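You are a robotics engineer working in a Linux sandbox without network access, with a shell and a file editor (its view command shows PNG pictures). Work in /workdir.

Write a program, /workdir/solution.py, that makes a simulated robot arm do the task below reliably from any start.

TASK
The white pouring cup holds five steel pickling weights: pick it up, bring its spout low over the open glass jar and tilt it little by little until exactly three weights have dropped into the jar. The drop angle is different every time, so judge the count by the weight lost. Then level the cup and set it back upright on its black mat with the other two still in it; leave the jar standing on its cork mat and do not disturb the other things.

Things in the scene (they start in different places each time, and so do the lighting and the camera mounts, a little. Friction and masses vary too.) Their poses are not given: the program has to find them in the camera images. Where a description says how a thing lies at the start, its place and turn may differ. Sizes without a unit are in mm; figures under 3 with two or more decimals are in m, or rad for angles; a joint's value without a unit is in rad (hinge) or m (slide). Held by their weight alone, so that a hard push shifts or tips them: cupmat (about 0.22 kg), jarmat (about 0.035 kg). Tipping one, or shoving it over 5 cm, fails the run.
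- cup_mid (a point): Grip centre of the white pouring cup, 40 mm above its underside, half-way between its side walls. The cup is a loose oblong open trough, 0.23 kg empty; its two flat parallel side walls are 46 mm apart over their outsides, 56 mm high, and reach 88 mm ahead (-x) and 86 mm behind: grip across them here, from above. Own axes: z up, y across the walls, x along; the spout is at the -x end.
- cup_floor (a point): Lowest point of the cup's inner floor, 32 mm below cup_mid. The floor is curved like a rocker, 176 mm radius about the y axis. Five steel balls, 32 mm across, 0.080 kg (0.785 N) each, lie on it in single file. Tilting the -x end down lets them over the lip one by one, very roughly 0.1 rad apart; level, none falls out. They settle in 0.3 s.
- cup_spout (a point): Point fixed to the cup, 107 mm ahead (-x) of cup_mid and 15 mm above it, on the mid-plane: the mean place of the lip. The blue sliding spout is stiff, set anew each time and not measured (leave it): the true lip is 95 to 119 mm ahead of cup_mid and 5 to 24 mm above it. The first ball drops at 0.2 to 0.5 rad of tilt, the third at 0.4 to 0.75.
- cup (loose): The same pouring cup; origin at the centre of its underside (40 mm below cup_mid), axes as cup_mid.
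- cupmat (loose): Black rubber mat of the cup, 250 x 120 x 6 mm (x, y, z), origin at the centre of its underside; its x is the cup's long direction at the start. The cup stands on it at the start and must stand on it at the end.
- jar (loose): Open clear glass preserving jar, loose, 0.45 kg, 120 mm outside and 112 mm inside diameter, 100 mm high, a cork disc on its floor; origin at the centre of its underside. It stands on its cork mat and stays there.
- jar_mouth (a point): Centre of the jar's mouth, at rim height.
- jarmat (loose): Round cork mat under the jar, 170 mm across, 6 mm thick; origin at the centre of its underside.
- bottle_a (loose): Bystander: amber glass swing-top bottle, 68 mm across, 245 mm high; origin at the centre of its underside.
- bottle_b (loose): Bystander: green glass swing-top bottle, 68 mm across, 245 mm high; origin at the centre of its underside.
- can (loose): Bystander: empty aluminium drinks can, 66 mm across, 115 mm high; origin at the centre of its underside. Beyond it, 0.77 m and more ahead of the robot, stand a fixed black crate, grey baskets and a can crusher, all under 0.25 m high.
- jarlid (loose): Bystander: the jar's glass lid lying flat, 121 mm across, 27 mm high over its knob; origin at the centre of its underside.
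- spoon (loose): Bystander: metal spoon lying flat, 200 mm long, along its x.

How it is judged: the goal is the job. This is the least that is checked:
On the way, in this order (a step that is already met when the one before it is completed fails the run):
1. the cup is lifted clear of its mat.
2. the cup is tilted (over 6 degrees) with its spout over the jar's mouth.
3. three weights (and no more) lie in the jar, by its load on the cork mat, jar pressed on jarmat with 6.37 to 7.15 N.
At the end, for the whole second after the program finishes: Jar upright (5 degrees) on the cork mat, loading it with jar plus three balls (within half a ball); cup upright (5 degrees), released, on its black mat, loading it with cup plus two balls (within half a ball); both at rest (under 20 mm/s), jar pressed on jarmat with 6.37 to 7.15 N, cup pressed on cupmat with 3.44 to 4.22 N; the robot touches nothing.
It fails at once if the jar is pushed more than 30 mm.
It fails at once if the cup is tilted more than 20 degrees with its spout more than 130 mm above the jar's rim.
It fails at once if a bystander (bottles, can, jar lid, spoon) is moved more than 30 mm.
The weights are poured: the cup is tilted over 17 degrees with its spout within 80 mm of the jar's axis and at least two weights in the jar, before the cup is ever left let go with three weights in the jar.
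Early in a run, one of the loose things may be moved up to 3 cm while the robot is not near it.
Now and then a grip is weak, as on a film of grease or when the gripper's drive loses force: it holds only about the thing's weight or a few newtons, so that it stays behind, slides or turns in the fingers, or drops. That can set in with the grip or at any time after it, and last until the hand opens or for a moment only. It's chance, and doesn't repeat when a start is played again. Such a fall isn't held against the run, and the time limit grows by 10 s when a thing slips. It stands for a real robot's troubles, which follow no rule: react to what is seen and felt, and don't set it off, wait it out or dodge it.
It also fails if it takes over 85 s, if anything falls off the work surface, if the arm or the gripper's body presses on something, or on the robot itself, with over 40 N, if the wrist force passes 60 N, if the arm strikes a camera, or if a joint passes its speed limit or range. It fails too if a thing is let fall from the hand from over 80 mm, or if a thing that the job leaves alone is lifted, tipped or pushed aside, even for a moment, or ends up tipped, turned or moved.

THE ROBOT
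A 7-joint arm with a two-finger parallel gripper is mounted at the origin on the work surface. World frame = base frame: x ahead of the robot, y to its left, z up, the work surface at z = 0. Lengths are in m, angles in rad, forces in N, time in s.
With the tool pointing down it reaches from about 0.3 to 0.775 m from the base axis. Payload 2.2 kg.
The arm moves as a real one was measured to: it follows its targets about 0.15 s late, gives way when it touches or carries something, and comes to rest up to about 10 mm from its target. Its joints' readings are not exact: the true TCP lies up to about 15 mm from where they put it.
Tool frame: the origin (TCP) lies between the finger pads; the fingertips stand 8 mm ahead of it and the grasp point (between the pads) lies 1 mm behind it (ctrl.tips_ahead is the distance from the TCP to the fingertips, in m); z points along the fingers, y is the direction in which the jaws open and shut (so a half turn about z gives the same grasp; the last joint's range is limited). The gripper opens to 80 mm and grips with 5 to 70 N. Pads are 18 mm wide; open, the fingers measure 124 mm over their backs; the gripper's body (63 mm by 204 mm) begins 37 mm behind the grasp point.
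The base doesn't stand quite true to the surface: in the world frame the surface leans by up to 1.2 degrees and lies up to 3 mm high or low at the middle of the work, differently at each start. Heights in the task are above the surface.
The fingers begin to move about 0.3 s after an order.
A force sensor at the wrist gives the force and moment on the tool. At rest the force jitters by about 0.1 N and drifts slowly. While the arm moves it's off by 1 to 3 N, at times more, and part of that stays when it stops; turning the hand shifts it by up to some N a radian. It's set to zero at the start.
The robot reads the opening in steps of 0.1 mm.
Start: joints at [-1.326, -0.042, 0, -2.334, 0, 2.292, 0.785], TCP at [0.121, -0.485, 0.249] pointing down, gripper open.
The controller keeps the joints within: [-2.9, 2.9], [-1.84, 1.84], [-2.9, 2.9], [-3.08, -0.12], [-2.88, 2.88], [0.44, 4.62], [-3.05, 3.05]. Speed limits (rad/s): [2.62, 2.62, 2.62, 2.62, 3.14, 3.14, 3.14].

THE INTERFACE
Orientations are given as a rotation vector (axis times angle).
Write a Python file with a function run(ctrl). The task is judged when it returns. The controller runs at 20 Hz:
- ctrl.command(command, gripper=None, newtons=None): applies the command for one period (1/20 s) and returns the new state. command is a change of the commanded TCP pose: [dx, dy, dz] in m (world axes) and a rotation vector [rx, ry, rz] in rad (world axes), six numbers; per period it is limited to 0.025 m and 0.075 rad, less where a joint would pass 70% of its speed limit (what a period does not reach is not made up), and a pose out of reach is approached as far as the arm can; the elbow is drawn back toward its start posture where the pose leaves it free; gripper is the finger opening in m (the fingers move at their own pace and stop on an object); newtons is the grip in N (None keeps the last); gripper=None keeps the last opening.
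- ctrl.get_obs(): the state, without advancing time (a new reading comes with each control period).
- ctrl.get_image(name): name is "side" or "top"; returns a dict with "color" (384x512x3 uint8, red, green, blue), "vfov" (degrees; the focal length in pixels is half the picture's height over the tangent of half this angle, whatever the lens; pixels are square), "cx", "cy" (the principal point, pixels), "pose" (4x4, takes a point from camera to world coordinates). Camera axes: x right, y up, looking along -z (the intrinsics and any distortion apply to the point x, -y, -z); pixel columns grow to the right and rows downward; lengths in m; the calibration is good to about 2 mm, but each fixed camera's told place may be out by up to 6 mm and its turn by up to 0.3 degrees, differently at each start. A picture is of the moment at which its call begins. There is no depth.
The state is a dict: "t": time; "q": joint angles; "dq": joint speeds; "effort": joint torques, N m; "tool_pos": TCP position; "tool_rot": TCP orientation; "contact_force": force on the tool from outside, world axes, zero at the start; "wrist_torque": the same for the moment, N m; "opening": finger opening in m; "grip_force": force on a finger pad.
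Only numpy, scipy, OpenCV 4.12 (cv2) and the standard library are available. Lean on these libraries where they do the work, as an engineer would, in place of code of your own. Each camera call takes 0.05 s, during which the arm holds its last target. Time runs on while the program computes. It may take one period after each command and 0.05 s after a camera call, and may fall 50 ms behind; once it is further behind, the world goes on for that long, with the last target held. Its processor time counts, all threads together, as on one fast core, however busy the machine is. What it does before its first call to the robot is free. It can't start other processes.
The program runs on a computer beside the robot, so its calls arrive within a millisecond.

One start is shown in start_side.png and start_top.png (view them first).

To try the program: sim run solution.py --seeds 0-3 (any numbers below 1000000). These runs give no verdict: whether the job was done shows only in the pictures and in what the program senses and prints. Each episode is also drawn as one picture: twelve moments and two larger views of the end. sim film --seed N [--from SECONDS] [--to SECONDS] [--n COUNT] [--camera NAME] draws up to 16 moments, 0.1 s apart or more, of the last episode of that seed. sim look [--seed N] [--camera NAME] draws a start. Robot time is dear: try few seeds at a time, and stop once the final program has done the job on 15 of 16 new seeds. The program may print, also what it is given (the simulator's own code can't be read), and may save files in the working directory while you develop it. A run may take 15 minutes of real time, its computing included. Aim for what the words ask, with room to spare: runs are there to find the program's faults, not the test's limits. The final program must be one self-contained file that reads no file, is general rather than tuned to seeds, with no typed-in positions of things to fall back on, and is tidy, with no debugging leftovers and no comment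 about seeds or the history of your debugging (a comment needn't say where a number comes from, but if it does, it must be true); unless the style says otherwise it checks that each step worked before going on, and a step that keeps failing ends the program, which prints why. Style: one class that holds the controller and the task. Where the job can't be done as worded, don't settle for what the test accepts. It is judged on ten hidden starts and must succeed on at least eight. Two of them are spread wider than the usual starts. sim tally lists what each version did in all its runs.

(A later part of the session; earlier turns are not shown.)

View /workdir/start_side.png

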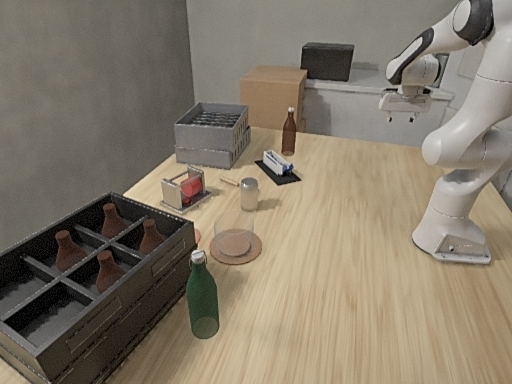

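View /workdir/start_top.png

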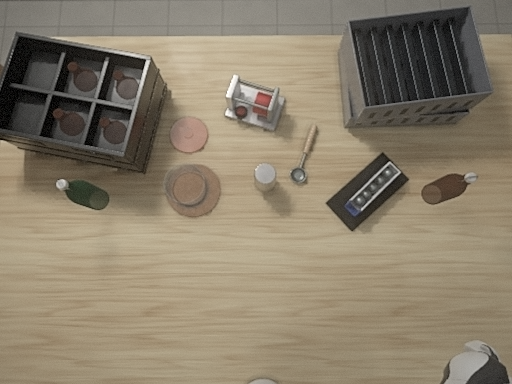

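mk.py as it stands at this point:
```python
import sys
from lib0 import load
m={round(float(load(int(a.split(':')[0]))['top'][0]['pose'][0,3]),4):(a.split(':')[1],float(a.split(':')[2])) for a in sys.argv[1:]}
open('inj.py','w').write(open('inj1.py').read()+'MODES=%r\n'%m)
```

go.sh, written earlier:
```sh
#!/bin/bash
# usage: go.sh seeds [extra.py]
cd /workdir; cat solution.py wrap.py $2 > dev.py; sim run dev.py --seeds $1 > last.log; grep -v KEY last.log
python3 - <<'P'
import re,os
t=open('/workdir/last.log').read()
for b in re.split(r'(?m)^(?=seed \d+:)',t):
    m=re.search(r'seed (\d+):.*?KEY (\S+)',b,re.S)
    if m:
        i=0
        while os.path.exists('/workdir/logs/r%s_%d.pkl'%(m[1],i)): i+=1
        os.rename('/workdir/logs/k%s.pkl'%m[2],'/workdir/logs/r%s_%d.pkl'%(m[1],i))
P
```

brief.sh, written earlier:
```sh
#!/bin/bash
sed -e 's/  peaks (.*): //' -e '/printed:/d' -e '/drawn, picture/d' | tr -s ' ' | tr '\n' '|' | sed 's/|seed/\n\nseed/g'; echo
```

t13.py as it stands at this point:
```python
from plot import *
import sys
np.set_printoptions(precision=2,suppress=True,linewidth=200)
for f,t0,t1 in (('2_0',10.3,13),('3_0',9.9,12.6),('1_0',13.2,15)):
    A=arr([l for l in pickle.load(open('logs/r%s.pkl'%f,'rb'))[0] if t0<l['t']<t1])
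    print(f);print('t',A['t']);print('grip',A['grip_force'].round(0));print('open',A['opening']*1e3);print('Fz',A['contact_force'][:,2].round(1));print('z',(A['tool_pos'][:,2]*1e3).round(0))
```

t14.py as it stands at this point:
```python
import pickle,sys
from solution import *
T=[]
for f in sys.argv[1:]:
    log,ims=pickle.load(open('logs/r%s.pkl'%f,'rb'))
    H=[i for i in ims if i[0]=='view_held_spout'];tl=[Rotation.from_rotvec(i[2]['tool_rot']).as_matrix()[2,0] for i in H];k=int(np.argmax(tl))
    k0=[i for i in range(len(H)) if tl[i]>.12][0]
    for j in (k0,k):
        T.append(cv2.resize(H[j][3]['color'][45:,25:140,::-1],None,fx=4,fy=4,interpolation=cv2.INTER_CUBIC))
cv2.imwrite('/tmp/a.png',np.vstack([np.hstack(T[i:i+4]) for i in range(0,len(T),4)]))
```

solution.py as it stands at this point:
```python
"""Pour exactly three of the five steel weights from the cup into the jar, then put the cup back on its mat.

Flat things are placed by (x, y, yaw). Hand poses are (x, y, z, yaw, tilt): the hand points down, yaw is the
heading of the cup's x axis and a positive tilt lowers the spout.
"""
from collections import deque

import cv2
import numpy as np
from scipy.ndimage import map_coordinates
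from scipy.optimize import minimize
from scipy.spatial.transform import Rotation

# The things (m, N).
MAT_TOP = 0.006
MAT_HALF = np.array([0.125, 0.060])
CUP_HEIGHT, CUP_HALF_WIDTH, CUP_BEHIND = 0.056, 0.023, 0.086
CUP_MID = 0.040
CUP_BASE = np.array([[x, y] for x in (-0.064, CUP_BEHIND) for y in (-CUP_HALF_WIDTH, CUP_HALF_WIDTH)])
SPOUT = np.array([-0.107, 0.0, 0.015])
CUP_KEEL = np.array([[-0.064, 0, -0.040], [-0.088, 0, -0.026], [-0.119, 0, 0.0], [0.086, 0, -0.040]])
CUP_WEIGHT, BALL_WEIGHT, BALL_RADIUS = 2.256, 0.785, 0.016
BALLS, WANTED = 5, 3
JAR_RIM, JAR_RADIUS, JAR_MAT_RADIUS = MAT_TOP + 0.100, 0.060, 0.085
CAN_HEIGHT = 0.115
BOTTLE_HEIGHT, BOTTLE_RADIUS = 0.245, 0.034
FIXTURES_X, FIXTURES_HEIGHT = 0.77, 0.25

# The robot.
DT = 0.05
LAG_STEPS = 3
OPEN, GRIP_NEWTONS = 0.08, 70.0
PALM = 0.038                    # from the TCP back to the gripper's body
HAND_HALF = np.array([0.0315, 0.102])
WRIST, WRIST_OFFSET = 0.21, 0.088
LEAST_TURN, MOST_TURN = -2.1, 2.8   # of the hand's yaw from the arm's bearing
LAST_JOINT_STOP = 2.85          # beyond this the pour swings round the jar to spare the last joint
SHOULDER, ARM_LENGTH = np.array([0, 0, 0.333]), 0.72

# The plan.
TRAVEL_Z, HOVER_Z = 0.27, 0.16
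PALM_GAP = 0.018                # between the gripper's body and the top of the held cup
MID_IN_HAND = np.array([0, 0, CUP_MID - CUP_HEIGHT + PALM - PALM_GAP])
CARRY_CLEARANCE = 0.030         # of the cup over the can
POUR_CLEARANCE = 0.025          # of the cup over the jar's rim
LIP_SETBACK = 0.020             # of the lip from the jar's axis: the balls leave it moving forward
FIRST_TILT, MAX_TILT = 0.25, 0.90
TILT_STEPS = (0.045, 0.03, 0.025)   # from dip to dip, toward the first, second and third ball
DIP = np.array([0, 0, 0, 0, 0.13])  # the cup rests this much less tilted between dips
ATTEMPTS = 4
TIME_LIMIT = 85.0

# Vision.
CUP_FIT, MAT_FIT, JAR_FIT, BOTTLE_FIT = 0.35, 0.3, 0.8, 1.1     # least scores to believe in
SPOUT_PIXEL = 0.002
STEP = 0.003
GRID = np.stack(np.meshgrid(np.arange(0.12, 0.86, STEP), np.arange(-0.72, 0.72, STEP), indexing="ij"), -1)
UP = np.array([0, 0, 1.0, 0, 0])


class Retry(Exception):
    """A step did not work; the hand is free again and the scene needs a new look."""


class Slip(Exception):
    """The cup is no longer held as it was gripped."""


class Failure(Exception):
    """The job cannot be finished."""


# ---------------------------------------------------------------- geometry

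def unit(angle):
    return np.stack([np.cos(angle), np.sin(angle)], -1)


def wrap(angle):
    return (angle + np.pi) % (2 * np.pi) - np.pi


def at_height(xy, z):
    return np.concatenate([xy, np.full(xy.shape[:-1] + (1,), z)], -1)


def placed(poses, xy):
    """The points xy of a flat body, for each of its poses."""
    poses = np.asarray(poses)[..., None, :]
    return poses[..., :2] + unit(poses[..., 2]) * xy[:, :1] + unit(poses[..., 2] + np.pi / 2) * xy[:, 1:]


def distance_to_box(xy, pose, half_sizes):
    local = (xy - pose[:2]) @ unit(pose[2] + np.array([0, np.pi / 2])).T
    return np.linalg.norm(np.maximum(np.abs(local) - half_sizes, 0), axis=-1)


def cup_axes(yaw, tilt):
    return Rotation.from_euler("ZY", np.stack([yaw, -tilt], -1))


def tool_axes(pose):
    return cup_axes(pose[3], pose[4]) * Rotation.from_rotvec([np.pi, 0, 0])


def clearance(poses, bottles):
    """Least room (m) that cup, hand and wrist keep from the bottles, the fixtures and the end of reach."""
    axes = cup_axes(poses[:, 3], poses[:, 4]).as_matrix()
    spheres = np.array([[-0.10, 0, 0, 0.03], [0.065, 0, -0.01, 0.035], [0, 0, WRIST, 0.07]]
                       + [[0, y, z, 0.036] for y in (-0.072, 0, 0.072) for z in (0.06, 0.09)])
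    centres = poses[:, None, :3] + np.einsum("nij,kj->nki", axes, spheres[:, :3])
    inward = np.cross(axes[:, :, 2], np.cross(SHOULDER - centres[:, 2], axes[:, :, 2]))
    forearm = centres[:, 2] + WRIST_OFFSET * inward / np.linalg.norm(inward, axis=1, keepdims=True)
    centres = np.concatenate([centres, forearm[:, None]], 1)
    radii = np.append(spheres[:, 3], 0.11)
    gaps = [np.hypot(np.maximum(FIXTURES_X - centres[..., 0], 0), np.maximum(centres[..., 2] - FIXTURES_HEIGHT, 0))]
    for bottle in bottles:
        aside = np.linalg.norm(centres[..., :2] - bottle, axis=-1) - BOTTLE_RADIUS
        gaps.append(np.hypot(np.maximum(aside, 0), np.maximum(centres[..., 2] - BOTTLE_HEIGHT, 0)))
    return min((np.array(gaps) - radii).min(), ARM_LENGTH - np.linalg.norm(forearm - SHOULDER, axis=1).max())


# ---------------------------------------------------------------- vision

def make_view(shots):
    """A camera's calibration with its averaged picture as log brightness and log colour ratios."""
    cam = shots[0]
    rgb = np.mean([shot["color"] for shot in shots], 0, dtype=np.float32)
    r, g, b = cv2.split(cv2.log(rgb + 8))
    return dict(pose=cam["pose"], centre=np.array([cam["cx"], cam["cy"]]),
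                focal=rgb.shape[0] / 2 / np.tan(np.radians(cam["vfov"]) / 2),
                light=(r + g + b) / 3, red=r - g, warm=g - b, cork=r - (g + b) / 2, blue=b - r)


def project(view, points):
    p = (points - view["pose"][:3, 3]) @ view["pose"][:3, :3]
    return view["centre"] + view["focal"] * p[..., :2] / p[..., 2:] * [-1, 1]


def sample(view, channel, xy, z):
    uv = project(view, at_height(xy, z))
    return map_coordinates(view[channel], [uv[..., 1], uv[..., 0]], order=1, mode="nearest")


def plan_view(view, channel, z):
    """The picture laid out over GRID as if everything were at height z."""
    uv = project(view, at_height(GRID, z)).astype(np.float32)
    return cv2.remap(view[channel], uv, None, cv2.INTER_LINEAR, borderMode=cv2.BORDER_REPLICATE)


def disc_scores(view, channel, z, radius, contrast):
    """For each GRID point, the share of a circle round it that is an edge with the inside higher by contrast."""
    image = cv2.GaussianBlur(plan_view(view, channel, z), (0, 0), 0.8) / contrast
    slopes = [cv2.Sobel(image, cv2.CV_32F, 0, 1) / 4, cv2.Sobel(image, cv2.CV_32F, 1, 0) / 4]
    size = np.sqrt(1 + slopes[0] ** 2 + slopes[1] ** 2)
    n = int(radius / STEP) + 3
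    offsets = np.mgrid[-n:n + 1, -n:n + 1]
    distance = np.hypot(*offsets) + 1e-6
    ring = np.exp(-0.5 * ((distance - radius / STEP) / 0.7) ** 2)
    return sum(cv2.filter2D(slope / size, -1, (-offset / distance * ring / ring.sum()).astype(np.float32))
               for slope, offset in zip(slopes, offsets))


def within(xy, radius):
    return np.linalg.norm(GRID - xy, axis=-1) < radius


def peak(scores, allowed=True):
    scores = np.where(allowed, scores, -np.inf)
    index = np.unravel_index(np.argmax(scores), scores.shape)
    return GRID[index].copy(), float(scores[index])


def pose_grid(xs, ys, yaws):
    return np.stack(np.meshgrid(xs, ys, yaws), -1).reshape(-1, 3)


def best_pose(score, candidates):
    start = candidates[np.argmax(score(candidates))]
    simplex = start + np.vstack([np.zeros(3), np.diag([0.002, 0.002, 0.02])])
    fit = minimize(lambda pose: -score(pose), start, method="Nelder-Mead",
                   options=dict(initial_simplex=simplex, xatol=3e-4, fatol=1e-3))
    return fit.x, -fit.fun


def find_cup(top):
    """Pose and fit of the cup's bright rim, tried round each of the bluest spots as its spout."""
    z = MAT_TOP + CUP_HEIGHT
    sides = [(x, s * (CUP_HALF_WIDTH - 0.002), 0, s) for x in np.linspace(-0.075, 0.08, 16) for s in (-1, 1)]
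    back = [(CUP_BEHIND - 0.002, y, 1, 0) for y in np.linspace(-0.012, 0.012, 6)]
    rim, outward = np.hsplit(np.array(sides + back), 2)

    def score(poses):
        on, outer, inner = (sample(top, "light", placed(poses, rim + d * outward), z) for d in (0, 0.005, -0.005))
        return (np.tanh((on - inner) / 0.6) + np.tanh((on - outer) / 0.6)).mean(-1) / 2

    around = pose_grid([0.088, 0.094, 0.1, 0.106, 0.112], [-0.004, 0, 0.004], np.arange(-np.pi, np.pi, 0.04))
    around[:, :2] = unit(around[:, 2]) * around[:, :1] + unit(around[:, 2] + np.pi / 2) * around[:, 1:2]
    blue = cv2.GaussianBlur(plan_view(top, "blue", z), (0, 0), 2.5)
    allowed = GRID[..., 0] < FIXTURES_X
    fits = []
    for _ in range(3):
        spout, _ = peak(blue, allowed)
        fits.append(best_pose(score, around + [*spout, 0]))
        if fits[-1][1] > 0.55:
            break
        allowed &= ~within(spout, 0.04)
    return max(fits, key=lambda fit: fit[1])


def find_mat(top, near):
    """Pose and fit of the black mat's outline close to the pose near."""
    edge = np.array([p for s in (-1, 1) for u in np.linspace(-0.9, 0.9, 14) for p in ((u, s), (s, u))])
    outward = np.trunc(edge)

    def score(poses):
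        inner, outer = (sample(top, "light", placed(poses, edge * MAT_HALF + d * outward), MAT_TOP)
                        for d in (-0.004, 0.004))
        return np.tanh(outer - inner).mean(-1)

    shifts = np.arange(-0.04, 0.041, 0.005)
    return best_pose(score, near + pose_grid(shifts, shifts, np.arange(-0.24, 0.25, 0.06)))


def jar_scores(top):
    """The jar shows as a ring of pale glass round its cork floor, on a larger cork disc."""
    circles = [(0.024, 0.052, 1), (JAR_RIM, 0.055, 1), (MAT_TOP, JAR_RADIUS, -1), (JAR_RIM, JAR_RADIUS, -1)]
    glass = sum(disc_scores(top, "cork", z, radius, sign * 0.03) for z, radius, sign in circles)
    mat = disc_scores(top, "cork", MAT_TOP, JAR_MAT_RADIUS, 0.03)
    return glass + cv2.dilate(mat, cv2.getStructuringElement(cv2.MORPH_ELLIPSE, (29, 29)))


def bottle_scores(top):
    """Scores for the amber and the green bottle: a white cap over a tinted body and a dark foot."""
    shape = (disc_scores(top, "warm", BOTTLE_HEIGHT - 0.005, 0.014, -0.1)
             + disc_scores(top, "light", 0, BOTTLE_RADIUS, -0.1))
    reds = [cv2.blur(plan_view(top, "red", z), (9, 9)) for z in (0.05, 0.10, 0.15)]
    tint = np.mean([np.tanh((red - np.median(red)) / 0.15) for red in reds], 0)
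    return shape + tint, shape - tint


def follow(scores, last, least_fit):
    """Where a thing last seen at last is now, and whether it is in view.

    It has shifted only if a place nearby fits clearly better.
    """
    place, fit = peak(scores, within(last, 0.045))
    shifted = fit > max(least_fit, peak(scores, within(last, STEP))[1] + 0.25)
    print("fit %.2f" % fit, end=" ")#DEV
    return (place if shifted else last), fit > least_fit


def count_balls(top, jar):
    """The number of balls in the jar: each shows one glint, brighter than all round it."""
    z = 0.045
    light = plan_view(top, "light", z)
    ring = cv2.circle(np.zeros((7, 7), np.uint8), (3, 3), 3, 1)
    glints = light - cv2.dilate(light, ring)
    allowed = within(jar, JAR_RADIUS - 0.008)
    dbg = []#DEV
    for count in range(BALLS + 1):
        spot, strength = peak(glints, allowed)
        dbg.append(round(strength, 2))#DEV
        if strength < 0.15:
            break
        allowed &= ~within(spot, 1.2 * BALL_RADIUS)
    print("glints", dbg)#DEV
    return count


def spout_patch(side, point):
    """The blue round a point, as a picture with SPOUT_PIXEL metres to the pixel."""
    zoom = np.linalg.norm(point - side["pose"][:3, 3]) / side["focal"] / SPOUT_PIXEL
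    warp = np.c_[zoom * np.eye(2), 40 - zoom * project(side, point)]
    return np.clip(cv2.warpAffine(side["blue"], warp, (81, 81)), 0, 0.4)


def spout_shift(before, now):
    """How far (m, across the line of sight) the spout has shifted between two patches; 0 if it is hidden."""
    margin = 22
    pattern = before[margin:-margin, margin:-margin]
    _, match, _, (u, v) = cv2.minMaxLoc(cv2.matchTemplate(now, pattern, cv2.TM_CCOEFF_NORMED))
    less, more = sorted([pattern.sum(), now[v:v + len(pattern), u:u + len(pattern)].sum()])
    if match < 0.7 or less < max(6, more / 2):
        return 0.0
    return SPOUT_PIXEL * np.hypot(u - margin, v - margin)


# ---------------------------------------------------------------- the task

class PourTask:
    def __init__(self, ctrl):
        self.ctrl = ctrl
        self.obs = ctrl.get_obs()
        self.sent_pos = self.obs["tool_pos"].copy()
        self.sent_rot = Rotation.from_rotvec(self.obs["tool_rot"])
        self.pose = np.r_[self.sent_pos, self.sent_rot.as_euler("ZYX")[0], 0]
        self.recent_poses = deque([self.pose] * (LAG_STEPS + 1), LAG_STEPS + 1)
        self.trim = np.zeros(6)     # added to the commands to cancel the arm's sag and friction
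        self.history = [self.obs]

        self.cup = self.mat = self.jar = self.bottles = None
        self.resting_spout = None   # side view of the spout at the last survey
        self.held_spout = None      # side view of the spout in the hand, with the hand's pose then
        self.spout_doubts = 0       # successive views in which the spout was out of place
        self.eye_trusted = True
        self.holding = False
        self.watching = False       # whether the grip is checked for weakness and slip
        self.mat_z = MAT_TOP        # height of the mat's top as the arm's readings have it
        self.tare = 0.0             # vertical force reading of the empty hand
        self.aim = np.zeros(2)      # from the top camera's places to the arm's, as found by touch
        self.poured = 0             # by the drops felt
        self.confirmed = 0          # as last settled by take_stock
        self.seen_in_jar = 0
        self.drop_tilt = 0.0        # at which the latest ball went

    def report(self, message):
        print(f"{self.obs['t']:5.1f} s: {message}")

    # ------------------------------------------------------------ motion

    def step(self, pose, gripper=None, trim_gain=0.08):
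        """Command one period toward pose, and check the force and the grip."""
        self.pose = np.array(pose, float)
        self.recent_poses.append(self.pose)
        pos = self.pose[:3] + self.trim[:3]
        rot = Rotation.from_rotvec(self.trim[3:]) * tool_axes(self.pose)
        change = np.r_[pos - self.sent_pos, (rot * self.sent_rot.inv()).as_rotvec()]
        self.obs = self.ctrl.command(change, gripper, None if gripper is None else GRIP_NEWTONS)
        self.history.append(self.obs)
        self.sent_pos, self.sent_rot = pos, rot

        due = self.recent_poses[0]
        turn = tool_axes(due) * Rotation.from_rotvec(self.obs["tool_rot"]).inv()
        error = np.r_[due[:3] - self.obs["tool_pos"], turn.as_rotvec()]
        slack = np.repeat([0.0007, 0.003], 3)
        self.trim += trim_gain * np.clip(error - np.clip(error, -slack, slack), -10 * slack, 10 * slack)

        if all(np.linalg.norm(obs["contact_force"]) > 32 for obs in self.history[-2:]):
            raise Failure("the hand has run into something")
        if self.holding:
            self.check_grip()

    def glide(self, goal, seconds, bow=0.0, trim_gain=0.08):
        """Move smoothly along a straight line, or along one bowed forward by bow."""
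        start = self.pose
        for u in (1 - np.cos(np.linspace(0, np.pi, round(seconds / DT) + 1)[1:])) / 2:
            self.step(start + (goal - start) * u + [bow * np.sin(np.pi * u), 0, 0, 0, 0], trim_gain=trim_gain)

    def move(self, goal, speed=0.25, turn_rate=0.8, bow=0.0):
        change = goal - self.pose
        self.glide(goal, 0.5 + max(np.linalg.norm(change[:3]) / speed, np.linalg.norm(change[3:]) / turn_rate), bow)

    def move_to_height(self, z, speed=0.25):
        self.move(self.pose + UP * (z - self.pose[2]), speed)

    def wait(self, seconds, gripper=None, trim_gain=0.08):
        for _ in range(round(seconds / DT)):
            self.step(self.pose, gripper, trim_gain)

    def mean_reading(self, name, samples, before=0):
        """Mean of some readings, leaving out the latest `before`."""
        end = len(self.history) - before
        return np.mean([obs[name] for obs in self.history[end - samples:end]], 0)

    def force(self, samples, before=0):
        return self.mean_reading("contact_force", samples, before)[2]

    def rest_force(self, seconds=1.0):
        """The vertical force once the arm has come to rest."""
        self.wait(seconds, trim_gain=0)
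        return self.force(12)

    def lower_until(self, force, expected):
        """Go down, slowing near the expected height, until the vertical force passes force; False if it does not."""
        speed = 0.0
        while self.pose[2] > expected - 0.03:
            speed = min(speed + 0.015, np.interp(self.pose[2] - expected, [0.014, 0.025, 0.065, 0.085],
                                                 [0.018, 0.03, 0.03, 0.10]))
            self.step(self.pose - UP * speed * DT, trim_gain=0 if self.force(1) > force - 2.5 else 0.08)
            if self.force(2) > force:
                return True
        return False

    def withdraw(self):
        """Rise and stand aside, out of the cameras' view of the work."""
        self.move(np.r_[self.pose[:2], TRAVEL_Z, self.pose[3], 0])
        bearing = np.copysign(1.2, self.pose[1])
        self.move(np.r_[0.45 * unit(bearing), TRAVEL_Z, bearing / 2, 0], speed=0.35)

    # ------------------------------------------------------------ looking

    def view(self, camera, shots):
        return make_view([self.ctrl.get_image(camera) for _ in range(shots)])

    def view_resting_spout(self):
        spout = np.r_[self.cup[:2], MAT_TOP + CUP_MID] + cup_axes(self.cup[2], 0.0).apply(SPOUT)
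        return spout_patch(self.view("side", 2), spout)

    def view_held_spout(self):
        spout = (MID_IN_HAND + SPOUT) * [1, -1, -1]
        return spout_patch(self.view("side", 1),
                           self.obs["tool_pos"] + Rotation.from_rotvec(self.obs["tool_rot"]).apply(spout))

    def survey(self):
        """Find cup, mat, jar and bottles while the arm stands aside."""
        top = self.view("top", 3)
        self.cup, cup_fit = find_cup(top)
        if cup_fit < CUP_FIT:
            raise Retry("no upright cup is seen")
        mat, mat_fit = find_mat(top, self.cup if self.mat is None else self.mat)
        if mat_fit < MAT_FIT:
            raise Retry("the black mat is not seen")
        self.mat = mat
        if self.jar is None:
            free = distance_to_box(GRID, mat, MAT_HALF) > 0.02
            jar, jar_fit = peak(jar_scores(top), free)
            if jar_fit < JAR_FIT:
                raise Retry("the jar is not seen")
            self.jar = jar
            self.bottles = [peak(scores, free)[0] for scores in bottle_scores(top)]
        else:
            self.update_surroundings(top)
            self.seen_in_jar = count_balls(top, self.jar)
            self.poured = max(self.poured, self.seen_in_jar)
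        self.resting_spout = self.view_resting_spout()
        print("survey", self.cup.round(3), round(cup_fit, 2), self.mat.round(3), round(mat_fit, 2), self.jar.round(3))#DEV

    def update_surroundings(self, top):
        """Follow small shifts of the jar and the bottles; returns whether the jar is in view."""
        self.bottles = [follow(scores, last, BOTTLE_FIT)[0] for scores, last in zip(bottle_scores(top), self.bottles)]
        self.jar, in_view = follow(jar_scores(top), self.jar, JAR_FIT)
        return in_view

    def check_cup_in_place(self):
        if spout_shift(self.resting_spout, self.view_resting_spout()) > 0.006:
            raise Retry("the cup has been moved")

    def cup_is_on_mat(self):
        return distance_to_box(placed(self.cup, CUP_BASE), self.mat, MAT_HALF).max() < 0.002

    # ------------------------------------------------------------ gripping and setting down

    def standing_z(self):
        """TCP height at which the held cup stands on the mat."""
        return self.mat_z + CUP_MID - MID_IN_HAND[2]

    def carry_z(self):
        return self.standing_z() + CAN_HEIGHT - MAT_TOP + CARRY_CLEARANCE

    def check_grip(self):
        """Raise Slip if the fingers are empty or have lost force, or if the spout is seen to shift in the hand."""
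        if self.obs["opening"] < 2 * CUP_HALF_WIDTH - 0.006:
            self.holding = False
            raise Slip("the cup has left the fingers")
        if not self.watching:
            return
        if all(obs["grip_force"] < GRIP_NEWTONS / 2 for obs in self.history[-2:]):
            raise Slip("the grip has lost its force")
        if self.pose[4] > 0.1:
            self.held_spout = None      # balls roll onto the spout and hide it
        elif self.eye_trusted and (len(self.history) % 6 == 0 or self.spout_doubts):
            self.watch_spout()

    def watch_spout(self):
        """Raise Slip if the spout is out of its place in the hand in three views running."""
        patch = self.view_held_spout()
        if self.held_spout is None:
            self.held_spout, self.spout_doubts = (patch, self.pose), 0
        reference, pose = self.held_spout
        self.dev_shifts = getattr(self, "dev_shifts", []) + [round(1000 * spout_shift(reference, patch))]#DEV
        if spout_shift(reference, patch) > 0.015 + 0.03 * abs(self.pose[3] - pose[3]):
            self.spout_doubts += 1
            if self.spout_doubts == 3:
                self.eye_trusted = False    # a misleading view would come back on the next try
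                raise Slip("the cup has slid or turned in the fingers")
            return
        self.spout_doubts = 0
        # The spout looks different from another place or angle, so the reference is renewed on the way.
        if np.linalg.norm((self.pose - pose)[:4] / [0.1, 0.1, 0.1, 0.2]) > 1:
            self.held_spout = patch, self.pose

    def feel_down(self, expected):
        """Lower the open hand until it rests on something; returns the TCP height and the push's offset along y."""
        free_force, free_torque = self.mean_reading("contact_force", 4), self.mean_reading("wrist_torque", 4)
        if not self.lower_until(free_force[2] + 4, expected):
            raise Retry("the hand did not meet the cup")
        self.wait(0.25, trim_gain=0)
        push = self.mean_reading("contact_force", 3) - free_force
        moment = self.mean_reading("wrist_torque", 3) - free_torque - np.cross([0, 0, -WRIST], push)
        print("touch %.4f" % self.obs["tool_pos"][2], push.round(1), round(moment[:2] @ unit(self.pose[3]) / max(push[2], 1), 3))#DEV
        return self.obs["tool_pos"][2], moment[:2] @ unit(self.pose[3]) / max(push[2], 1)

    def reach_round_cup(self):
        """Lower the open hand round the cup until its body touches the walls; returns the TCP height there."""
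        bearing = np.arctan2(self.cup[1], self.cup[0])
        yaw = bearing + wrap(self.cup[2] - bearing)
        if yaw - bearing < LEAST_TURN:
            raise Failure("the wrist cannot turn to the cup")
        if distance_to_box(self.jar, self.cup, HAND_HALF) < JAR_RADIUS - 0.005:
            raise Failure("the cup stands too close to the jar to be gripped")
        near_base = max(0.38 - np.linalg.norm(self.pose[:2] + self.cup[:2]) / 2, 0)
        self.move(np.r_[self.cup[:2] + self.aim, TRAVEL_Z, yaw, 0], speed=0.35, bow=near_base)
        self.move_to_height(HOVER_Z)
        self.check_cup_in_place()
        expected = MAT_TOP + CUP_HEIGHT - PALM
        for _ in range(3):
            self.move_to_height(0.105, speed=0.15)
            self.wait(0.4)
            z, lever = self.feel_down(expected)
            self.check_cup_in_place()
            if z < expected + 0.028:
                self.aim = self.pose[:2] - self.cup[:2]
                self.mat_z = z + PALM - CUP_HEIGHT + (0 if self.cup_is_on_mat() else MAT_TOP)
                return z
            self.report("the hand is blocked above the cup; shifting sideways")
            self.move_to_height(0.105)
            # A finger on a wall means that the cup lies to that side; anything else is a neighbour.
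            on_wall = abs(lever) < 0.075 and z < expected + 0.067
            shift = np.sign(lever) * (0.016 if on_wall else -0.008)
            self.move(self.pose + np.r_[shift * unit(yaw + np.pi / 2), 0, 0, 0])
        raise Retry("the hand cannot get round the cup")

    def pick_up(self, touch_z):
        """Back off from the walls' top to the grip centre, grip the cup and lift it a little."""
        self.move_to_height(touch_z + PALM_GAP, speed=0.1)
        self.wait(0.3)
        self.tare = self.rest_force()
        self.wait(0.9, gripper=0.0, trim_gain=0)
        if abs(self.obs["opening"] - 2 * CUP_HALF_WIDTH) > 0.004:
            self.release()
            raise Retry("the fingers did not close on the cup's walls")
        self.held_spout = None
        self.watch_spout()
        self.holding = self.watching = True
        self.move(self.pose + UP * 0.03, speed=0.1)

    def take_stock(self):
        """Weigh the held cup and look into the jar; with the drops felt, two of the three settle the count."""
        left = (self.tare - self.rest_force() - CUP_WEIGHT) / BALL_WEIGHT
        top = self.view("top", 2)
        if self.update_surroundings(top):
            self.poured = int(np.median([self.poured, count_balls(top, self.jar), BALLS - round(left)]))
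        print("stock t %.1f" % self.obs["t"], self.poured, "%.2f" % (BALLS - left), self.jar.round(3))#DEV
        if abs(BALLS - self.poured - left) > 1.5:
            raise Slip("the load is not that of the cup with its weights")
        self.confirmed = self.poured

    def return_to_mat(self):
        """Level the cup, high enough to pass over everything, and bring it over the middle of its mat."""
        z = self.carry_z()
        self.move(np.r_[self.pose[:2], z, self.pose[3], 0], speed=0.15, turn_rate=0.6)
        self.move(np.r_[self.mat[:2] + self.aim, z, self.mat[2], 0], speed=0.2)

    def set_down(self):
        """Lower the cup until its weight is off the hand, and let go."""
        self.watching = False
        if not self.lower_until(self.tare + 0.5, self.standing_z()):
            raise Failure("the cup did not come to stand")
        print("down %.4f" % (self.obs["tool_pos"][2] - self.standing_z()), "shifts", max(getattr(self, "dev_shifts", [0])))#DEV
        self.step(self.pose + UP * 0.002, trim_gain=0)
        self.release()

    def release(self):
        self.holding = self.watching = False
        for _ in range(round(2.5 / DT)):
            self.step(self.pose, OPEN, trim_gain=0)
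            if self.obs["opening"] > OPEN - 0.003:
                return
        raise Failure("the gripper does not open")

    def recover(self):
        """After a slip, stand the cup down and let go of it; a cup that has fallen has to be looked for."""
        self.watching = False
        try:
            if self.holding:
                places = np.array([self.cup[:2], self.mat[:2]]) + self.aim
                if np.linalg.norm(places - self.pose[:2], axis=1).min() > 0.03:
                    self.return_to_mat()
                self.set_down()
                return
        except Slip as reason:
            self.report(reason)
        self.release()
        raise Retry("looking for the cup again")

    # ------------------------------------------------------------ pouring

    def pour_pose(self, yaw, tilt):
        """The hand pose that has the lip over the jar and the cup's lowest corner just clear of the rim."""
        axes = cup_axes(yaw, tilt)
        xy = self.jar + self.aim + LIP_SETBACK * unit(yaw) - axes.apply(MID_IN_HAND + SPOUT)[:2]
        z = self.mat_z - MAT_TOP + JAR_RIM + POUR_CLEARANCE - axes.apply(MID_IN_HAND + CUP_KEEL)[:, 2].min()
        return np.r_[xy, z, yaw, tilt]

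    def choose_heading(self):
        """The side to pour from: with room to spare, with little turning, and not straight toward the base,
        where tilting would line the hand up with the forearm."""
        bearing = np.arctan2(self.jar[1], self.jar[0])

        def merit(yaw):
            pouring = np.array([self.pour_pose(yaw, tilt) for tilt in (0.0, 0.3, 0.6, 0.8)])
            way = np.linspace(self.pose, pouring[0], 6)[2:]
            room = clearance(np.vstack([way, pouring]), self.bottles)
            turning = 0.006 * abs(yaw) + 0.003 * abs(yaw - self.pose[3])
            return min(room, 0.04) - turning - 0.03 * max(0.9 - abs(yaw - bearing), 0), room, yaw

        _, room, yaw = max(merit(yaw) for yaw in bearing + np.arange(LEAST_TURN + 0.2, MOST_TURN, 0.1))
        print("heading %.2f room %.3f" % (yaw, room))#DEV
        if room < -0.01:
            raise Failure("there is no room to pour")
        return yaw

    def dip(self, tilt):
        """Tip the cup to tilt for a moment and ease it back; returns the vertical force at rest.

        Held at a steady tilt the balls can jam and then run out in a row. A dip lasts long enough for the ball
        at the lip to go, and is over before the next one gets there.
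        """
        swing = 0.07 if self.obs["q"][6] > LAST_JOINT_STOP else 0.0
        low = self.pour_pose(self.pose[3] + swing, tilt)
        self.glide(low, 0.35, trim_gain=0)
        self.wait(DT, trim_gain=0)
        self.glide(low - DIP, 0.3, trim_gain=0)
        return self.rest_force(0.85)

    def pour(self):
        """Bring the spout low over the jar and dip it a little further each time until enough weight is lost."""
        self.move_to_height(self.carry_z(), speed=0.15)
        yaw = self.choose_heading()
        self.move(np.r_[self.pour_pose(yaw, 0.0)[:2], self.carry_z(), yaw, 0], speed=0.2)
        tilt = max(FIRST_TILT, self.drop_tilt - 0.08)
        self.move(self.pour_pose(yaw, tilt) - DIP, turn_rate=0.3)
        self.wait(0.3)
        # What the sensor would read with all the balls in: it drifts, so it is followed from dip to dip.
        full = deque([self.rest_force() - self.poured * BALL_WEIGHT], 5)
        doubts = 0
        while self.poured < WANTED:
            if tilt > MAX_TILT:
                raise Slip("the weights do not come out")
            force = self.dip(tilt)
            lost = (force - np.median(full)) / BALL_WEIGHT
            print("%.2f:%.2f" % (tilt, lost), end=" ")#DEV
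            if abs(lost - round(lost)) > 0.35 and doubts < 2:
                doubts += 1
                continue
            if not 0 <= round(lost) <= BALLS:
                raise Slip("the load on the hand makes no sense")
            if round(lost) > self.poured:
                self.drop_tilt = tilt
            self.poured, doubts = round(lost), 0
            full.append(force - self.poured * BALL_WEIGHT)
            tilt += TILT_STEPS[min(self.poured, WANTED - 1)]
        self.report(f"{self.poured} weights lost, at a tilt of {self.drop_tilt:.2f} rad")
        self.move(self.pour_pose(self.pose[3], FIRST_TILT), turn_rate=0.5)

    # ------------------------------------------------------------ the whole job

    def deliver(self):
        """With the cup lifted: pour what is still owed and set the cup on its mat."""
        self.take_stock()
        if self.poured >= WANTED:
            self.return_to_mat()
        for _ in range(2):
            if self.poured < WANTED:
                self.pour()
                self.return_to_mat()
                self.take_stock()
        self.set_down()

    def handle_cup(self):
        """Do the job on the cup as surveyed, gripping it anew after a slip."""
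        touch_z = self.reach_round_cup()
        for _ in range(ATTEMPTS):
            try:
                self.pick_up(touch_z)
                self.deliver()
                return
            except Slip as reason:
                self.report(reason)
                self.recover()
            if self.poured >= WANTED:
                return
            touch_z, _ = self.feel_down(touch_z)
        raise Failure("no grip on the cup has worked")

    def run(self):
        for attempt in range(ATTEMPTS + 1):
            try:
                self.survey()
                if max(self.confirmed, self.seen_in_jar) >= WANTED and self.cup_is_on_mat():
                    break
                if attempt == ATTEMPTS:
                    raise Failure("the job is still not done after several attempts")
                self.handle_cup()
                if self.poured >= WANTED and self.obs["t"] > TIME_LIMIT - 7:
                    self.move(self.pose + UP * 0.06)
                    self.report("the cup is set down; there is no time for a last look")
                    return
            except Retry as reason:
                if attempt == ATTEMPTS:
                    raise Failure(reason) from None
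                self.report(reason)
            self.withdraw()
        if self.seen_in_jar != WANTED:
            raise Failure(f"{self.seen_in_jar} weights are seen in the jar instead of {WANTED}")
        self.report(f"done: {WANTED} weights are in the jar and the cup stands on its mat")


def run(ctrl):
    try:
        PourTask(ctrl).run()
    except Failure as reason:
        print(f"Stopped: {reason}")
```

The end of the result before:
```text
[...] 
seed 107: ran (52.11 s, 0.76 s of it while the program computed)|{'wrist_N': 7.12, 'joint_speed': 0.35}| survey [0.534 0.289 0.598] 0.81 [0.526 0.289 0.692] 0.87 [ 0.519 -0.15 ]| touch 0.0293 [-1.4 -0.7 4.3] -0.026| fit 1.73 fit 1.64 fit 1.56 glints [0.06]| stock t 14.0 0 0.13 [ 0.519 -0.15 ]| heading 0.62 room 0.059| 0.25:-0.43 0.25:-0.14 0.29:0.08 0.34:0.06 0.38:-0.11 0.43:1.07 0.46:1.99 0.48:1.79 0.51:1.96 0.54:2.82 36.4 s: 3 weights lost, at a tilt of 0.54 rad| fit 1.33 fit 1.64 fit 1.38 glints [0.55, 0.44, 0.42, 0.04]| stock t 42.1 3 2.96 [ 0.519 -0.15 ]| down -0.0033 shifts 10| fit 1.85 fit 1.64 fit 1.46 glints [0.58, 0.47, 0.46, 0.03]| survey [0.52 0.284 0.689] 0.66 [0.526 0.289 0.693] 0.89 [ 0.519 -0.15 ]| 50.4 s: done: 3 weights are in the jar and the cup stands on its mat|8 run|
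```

```bash
cd /workdir; cat > t16.py <<'E'
import pickle,sys
from solution import *
lo=np.array([-2.9,-1.84,-2.9,-3.08,-2.88,.44,-3.05]);hi=np.array([2.9,1.84,2.9,-.12,2.88,4.62,3.05])
T=[]
for f in sys.argv[1:]:
    log,ims=pickle.load(open('logs/r%s.pkl'%f,'rb'))
    tops=[i[3]['color'].astype(np.float32) for i in ims if i[1]=='top' and i[0]=='survey']
    a,b=np.mean(tops[:3],0),np.mean(tops[-3:],0)
    hp=lambda x:(lambda l:l-cv2.GaussianBlur(l,(0,0),4))(np.log(x+8))
    d=np.clip(128+250*(hp(b)-hp(a)).mean(-1),0,255).astype(np.uint8)
    im=np.hstack([b.astype(np.uint8)[70:310,:,::-1],cv2.cvtColor(d[70:310],8)]);cv2.putText(im,f,(5,230),0,.6,(0,0,255),2);T.append(im)
    Q=np.array([l['q'] for l in log]);i=[k for k,l in enumerate(log) if l['tag']=='release'][-1]
    print(f,'joint margin',np.minimum(Q-lo,hi-Q).min(0).round(2),'servo err at release',((log[i]['tool_pos']-log[i]['ref'][:3])*1e3).round(1),'Fmax %.0f'%max(np.linalg.norm(l['contact_force']) for l in log))
T+=[T[0]*0]*(len(T)%2)
cv2.imwrite('/tmp/a.png',np.vstack([np.hstack(T[i:i+2]) for i in range(0,len(T),2)]))
E
python3 t16.py 10{0,1,2,3,4,5,6,7}_0; ls -t pics | grep _101
```

View /tmp/a.png

```text
100_0 joint margin [1.57 1.12 2.59 0.59 1.81 1.65 0.55] servo err at release [ 0.6 -0.   5.1] Fmax 9
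101_0 joint margin [1.57 1.16 2.58 0.57 2.42 1.42 0.2 ] servo err at release [ 1.7 -0.7  4.1] Fmax 8
102_0 joint margin [1.57 1.12 2.29 0.34 2.28 1.6  1.72] servo err at release [0.6 0.2 5.1] Fmax 16
103_0 joint margin [1.57 1.24 2.63 0.6  1.78 1.74 0.58] servo err at release [ 0.4 -0.3  5. ] Fmax 9
104_0 joint margin [1.57 1.34 2.32 0.35 1.89 1.78 1.75] servo err at release [2.  0.4 3.9] Fmax 9
105_0 joint margin [1.57 1.06 2.22 0.34 1.87 1.59 1.23] servo err at release [ 0.4 -0.1  5.3] Fmax 8
106_0 joint margin [1.57 1.22 2.6  0.6  2.14 1.72 0.83] servo err at release [ 1.7 -0.4  4.4] Fmax 8
107_0 joint margin [1.57 1.19 2.32 0.34 2.11 1.7  1.75] servo err at release [0.8 0.7 5.1] Fmax 8
film_64_101.png
```

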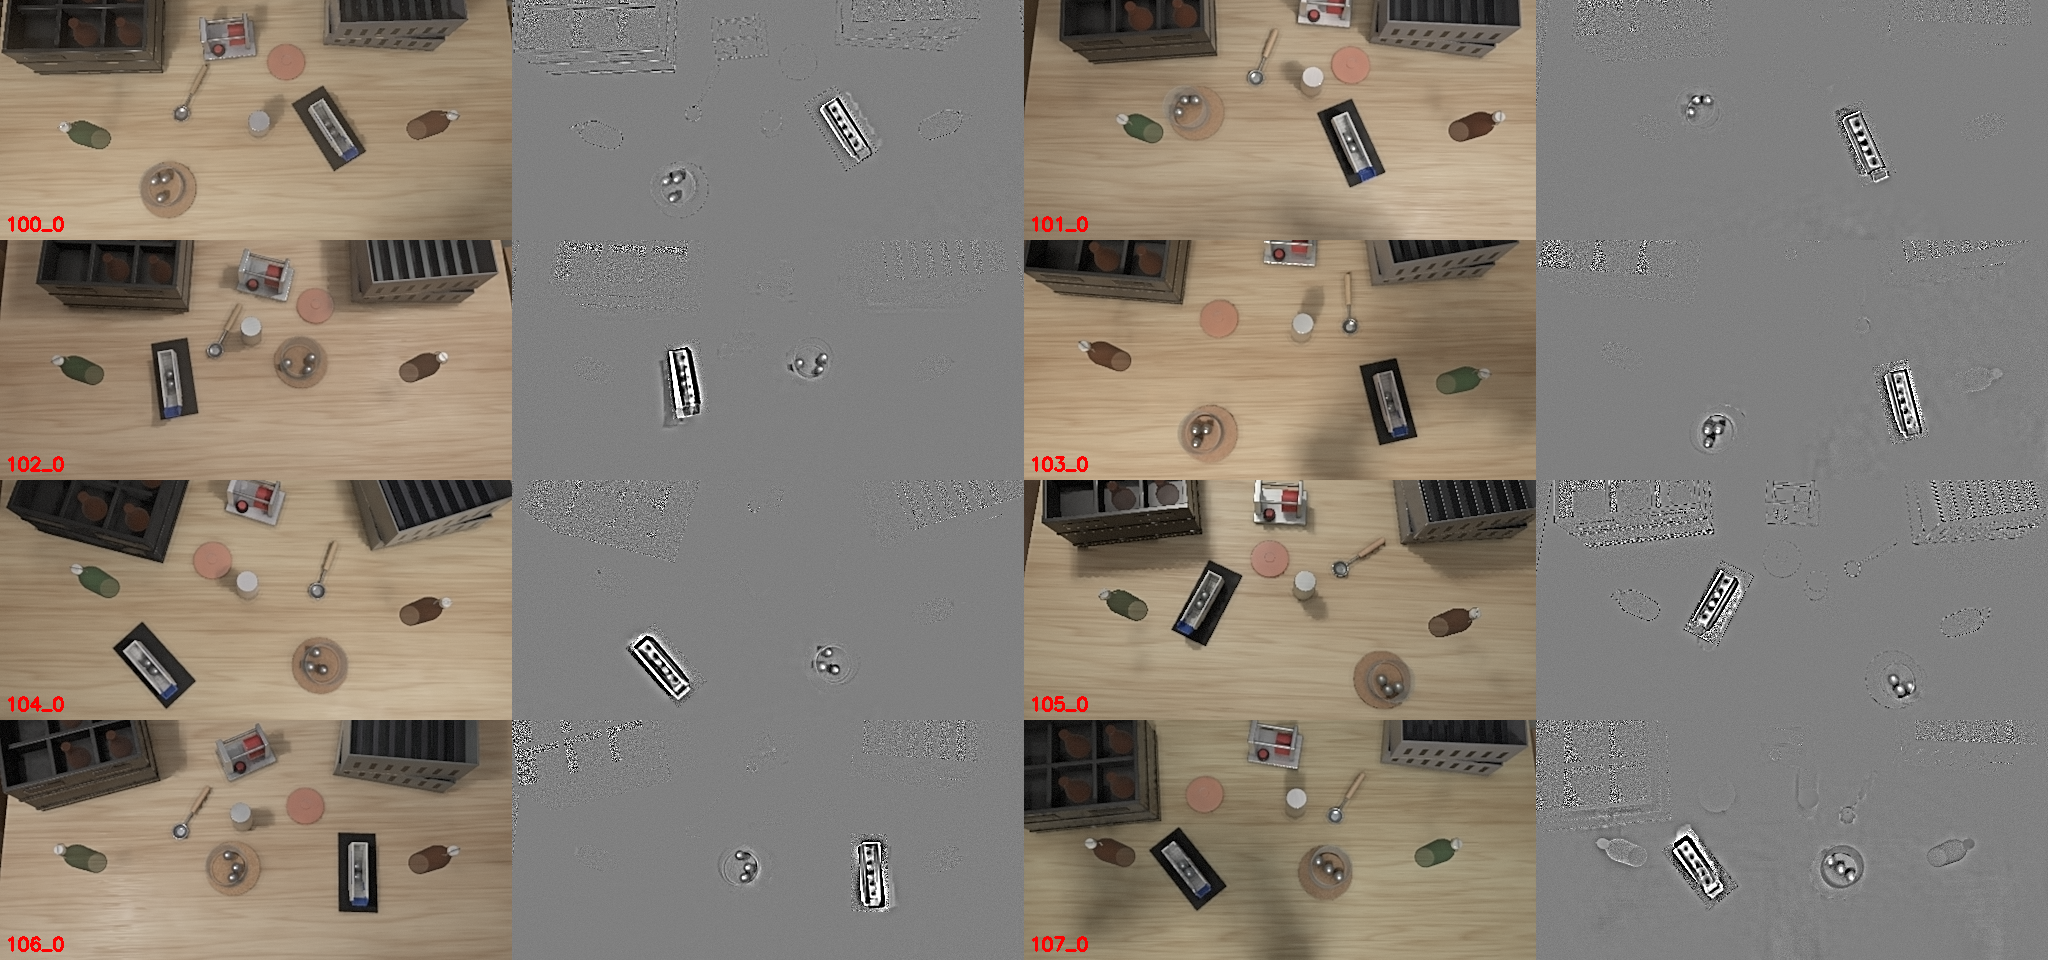

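```bash
cd /workdir; python3 - <<'E'
import pickle,numpy as np
L=pickle.load(open('logs/r102_0.pkl','rb'))[0];l=max(L,key=lambda l:np.linalg.norm(l['contact_force']));print(l['t'],l['tag'],l['contact_force'])
s=open('solution.py').read()
def rep(a,b):
    global s
    assert a in s,a
    s=s.replace(a,b)
rep('''        self.move(self.pour_pose(yaw, tilt) - DIP, turn_rate=0.3)
        self.wait(0.3)
        # What the sensor would read with all the balls in: it drifts, so it is followed from dip to dip.
        full = deque([self.rest_force() - self.poured * BALL_WEIGHT], 5)
        doubts = 0
''','''        self.move(self.pour_pose(yaw, tilt - 0.08) - DIP, turn_rate=0.3)
        self.wait(0.2)
        # What the sensor would read with all the balls in. It is taken after a dip too shallow to pour,
        # and followed from dip to dip because it drifts.
        full = deque([self.dip(tilt - 0.08) - self.poured * BALL_WEIGHT], 5)
        already, doubts = self.poured, 0
''')
rep('''            if not 0 <= round(lost) <= BALLS:
                raise Slip("the load on the hand makes no sense")
            if round(lost) > self.poured:
                self.drop_tilt = tilt
            self.poured, doubts = round(lost), 0
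''','''            if round(lost) > BALLS:
                raise Slip("the cup is resting on something")
            if round(lost) > self.poured:
                self.drop_tilt = tilt
            self.poured, doubts = max(round(lost), already), 0
''')
rep("TRAVEL_Z, HOVER_Z = 0.27, 0.16","TRAVEL_Z, HOVER_Z = 0.29, 0.16")
rep("self.aim = np.zeros(2)      # from the top camera's places to the arm's, as found by touch","self.aim = CAMERA_TO_ARM    # added to places seen from above; corrected by touch at the cup")
rep("SHOULDER, ARM_LENGTH =","CAMERA_TO_ARM = np.array([0.0, -0.005])     # mean offset, measured from where the cup is set down\nSHOULDER, ARM_LENGTH =")
rep('''        aside = np.linalg.norm(centres[..., :2] - bottle, axis=-1) - BOTTLE_RADIUS
        gaps.append(np.hypot(np.maximum(aside, 0), np.maximum(centres[..., 2] - BOTTLE_HEIGHT, 0)))
''','''        aside = np.linalg.norm(centres[..., :2] - bottle, axis=-1)
        for radius, height in ((BOTTLE_RADIUS, BOTTLE_SHOULDER), (BOTTLE_NECK_RADIUS, BOTTLE_HEIGHT)):
            gaps.append(np.hypot(np.maximum(aside - radius, 0), np.maximum(centres[..., 2] - height, 0)))
''')
rep("FIXTURES_X, FIXTURES_HEIGHT =","BOTTLE_SHOULDER, BOTTLE_NECK_RADIUS = 0.195, 0.022\nFIXTURES_X, FIXTURES_HEIGHT =")
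rep("np.r_[self.mat[:2] + self.aim, z, self.mat[2], 0]","np.r_[self.mat[:2] + self.aim, z, hand_yaw(self.mat), 0]")
rep('''        bearing = np.arctan2(self.cup[1], self.cup[0])
        yaw = bearing + wrap(self.cup[2] - bearing)
        if yaw - bearing < LEAST_TURN:''','''        yaw = hand_yaw(self.cup)
        if yaw - bearing(self.cup) < LEAST_TURN:''')
rep('''def wrap(angle):
    return (angle + np.pi) % (2 * np.pi) - np.pi
''','''def bearing(place):
    return np.arctan2(place[1], place[0])


def hand_yaw(pose):
    """The yaw of a flat thing, taken within half a turn of its bearing from the base."""
    return bearing(pose) + (pose[2] - bearing(pose) + np.pi) % (2 * np.pi) - np.pi
''')
rep('''        bearing = np.copysign(1.2, self.pose[1])
        self.move(np.r_[0.45 * unit(bearing), TRAVEL_Z, bearing / 2, 0], speed=0.35)''','''        aside = np.copysign(1.2, self.pose[1])
        self.move(np.r_[0.45 * unit(aside), TRAVEL_Z, aside / 2, 0], speed=0.35)''')
rep("        bearing = np.arctan2(self.jar[1], self.jar[0])\n","        radial = bearing(self.jar)\n")
rep("abs(yaw - bearing), 0)","abs(yaw - radial), 0)");rep("in bearing + np.arange","in radial + np.arange")
rep("if room < -0.01:","if room < -0.015:")
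open('solution.py','w').write(s)
E
python3 mk.py 8:drop:5.0 9:weak:4.5 10:drop:28.5 11:drop:13; ./go.sh 8-11 inj.py | sed 's/fit [0-9.]* //g' | ./brief.sh
```

```text
8.4917 lower_until [-5.62336036 -2.56412132 14.38905678]
seed 8: ran (70.91 s, 1.11 s of it while the program computed)|{'wrist_N': 8.18, 'joint_speed': 0.37}| survey [ 0.501 0.17 -0.178] 0.72 [ 0.502 0.176 -0.115] 0.9 [ 0.456 -0.24 ]| touch 0.0297 [-2.4 -0.5 7.2] -0.013| glints [0.04]| stock t 13.9 0 -0.14 [ 0.456 -0.24 ]| heading 0.42 room 0.103| 17.0 s: the grip has lost its force| 17.5 s: the cup has left the fingers| 18.6 s: looking for the cup again| glints [0.05]| survey [ 0.527 -0.044 0.192] 0.73 [ 0.502 0.175 -0.117] 0.89 [ 0.456 -0.24 ]| touch 0.0240 [-2.5 -0.1 6.3] -0.008| glints [0.05]| stock t 35.2 0 0.08 [ 0.456 -0.24 ]| heading 0.42 room 0.103| 0.25:0.20 0.29:0.14 0.34:-0.11 0.38:0.09 0.43:1.18 0.46:1.07 0.49:1.04 0.52:1.97 0.55:2.89 55.1 s: 3 weights lost, at a tilt of 0.55 rad| glints [0.44, 0.42, 0.4, 0.05]| stock t 60.8 3 3.22 [ 0.456 -0.24 ]| down -0.0048 shifts 3| glints [0.44, 0.43, 0.42, 0.04]| survey [ 0.499 0.164 -0.114] 0.68 [ 0.502 0.176 -0.116] 0.91 [ 0.456 -0.24 ]| 69.1 s: done: 3 weights are in the jar and the cup stands on its mat

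seed 9: ran (52.44 s, 0.79 s of it while the program computed)|{'wrist_N': 7.13, 'joint_speed': 0.28}| survey [ 0.547 -0.077 0.396] 0.76 [ 0.548 -0.077 0.495] 0.9 [0.552 0.237]| touch 0.0309 [-2.6 0.2 6.7] -0.028| glints [0.06]| stock t 13.8 0 0.05 [0.552 0.237]| heading -0.79 room 0.042| 16.4 s: the grip has lost its force| down 0.0513 shifts 2| touch 0.0310 [-1. 0.1 3.3] -0.018| glints [0.05]| stock t 28.4 0 4.90 [0.552 0.237]| 28.4 s: the load is not that of the cup with its weights| down -0.0018 shifts 2| touch 0.0310 [-2. -0.3 6.5] -0.017| glints [0.07]| stock t 37.7 0 4.96 [0.552 0.237]| 37.7 s: the load is not that of the cup with its weights| down -0.0043 shifts 2| touch 0.0310 [-2.1 -0.3 5.8] -0.025| glints [0.05]| stock t 46.9 0 5.07 [0.552 0.237]| 46.9 s: the load is not that of the cup with its weights| down -0.0042 shifts 2| touch 0.0310 [-2.1 -0.4 6.2] -0.02| Stopped: no grip on the cup has worked

seed 10: ran (50.09 s, 0.74 s of it while the program computed)|{'wrist_N': 7.94, 'joint_speed': 0.34}| survey [ 0.504 0.159 -0.189] 0.81 [ 0.494 0.155 -0.206] 0.75 [ 0.537 -0.228]| touch 0.0334 [-2.2 -0.7 6.7] 0.022| glints [0.03]| stock t 13.7 0 0.11 [ 0.537 -0.228]| heading 0.70 room 0.050| 0.25:-0.24 0.29:0.20 0.34:0.07 0.38:0.02 0.43:-0.03 0.47:-0.01 0.52:0.86 0.55:1.08 0.58:1.27 0.61:2.11 0.64:2.04 0.66:2.93 39.3 s: 3 weights lost, at a tilt of 0.66 rad| 40.2 s: the grip has lost its force| 40.8 s: the cup has left the fingers| 41.9 s: looking for the cup again| 44.9 s: no upright cup is seen| 46.1 s: no upright cup is seen| 47.3 s: no upright cup is seen| Stopped: no upright cup is seen

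seed 11: ran (84.24 s, 0.89 s of it while the program computed)|{'wrist_N': 8.25, 'joint_speed': 0.45}| survey [ 0.527 0.19 -0.194] 0.74 [ 0.527 0.192 -0.225] 0.9 [ 0.396 -0.18 ]| touch 0.0255 [-2.2 -0.8 7.1] -0.005| 12.3 s: the grip has lost its force| down -0.0052 shifts 0| touch 0.0256 [-1.6 -0.4 5.9] -0.005| glints [0.04]| stock t 20.0 0 0.08 [ 0.396 -0.18 ]| heading 0.47 room 0.150| 0.25:-0.08 0.29:0.05 31.0 s: the grip has lost its force| 31.6 s: the cup has left the fingers| 32.7 s: looking for the cup again| glints [0.37, 0.06]| survey [ 0.535 -0.106 0.496] 0.38 [ 0.527 0.192 -0.225] 0.89 [ 0.378 -0.195]| touch 0.0218 [-2.1 0.1 6.4] -0.025| stock t 49.1 1 1.35 [ 0.378 -0.195]| heading 0.42 room 0.158| 0.25:1.12 0.28:1.07 0.31:0.96 0.34:1.02 0.37:1.23 0.40:0.98 0.43:1.14 0.46:2.09 0.49:2.08 0.51:1.86 0.54:3.06 71.6 s: 3 weights lost, at a tilt of 0.54 rad| glints [0.44, 0.3, 0.29, 0.05]| stock t 77.0 3 3.35 [ 0.378 -0.195]| down -0.0057 shifts 4| 82.9 s: the cup is set down; there is no time for a last look|4 run|
```

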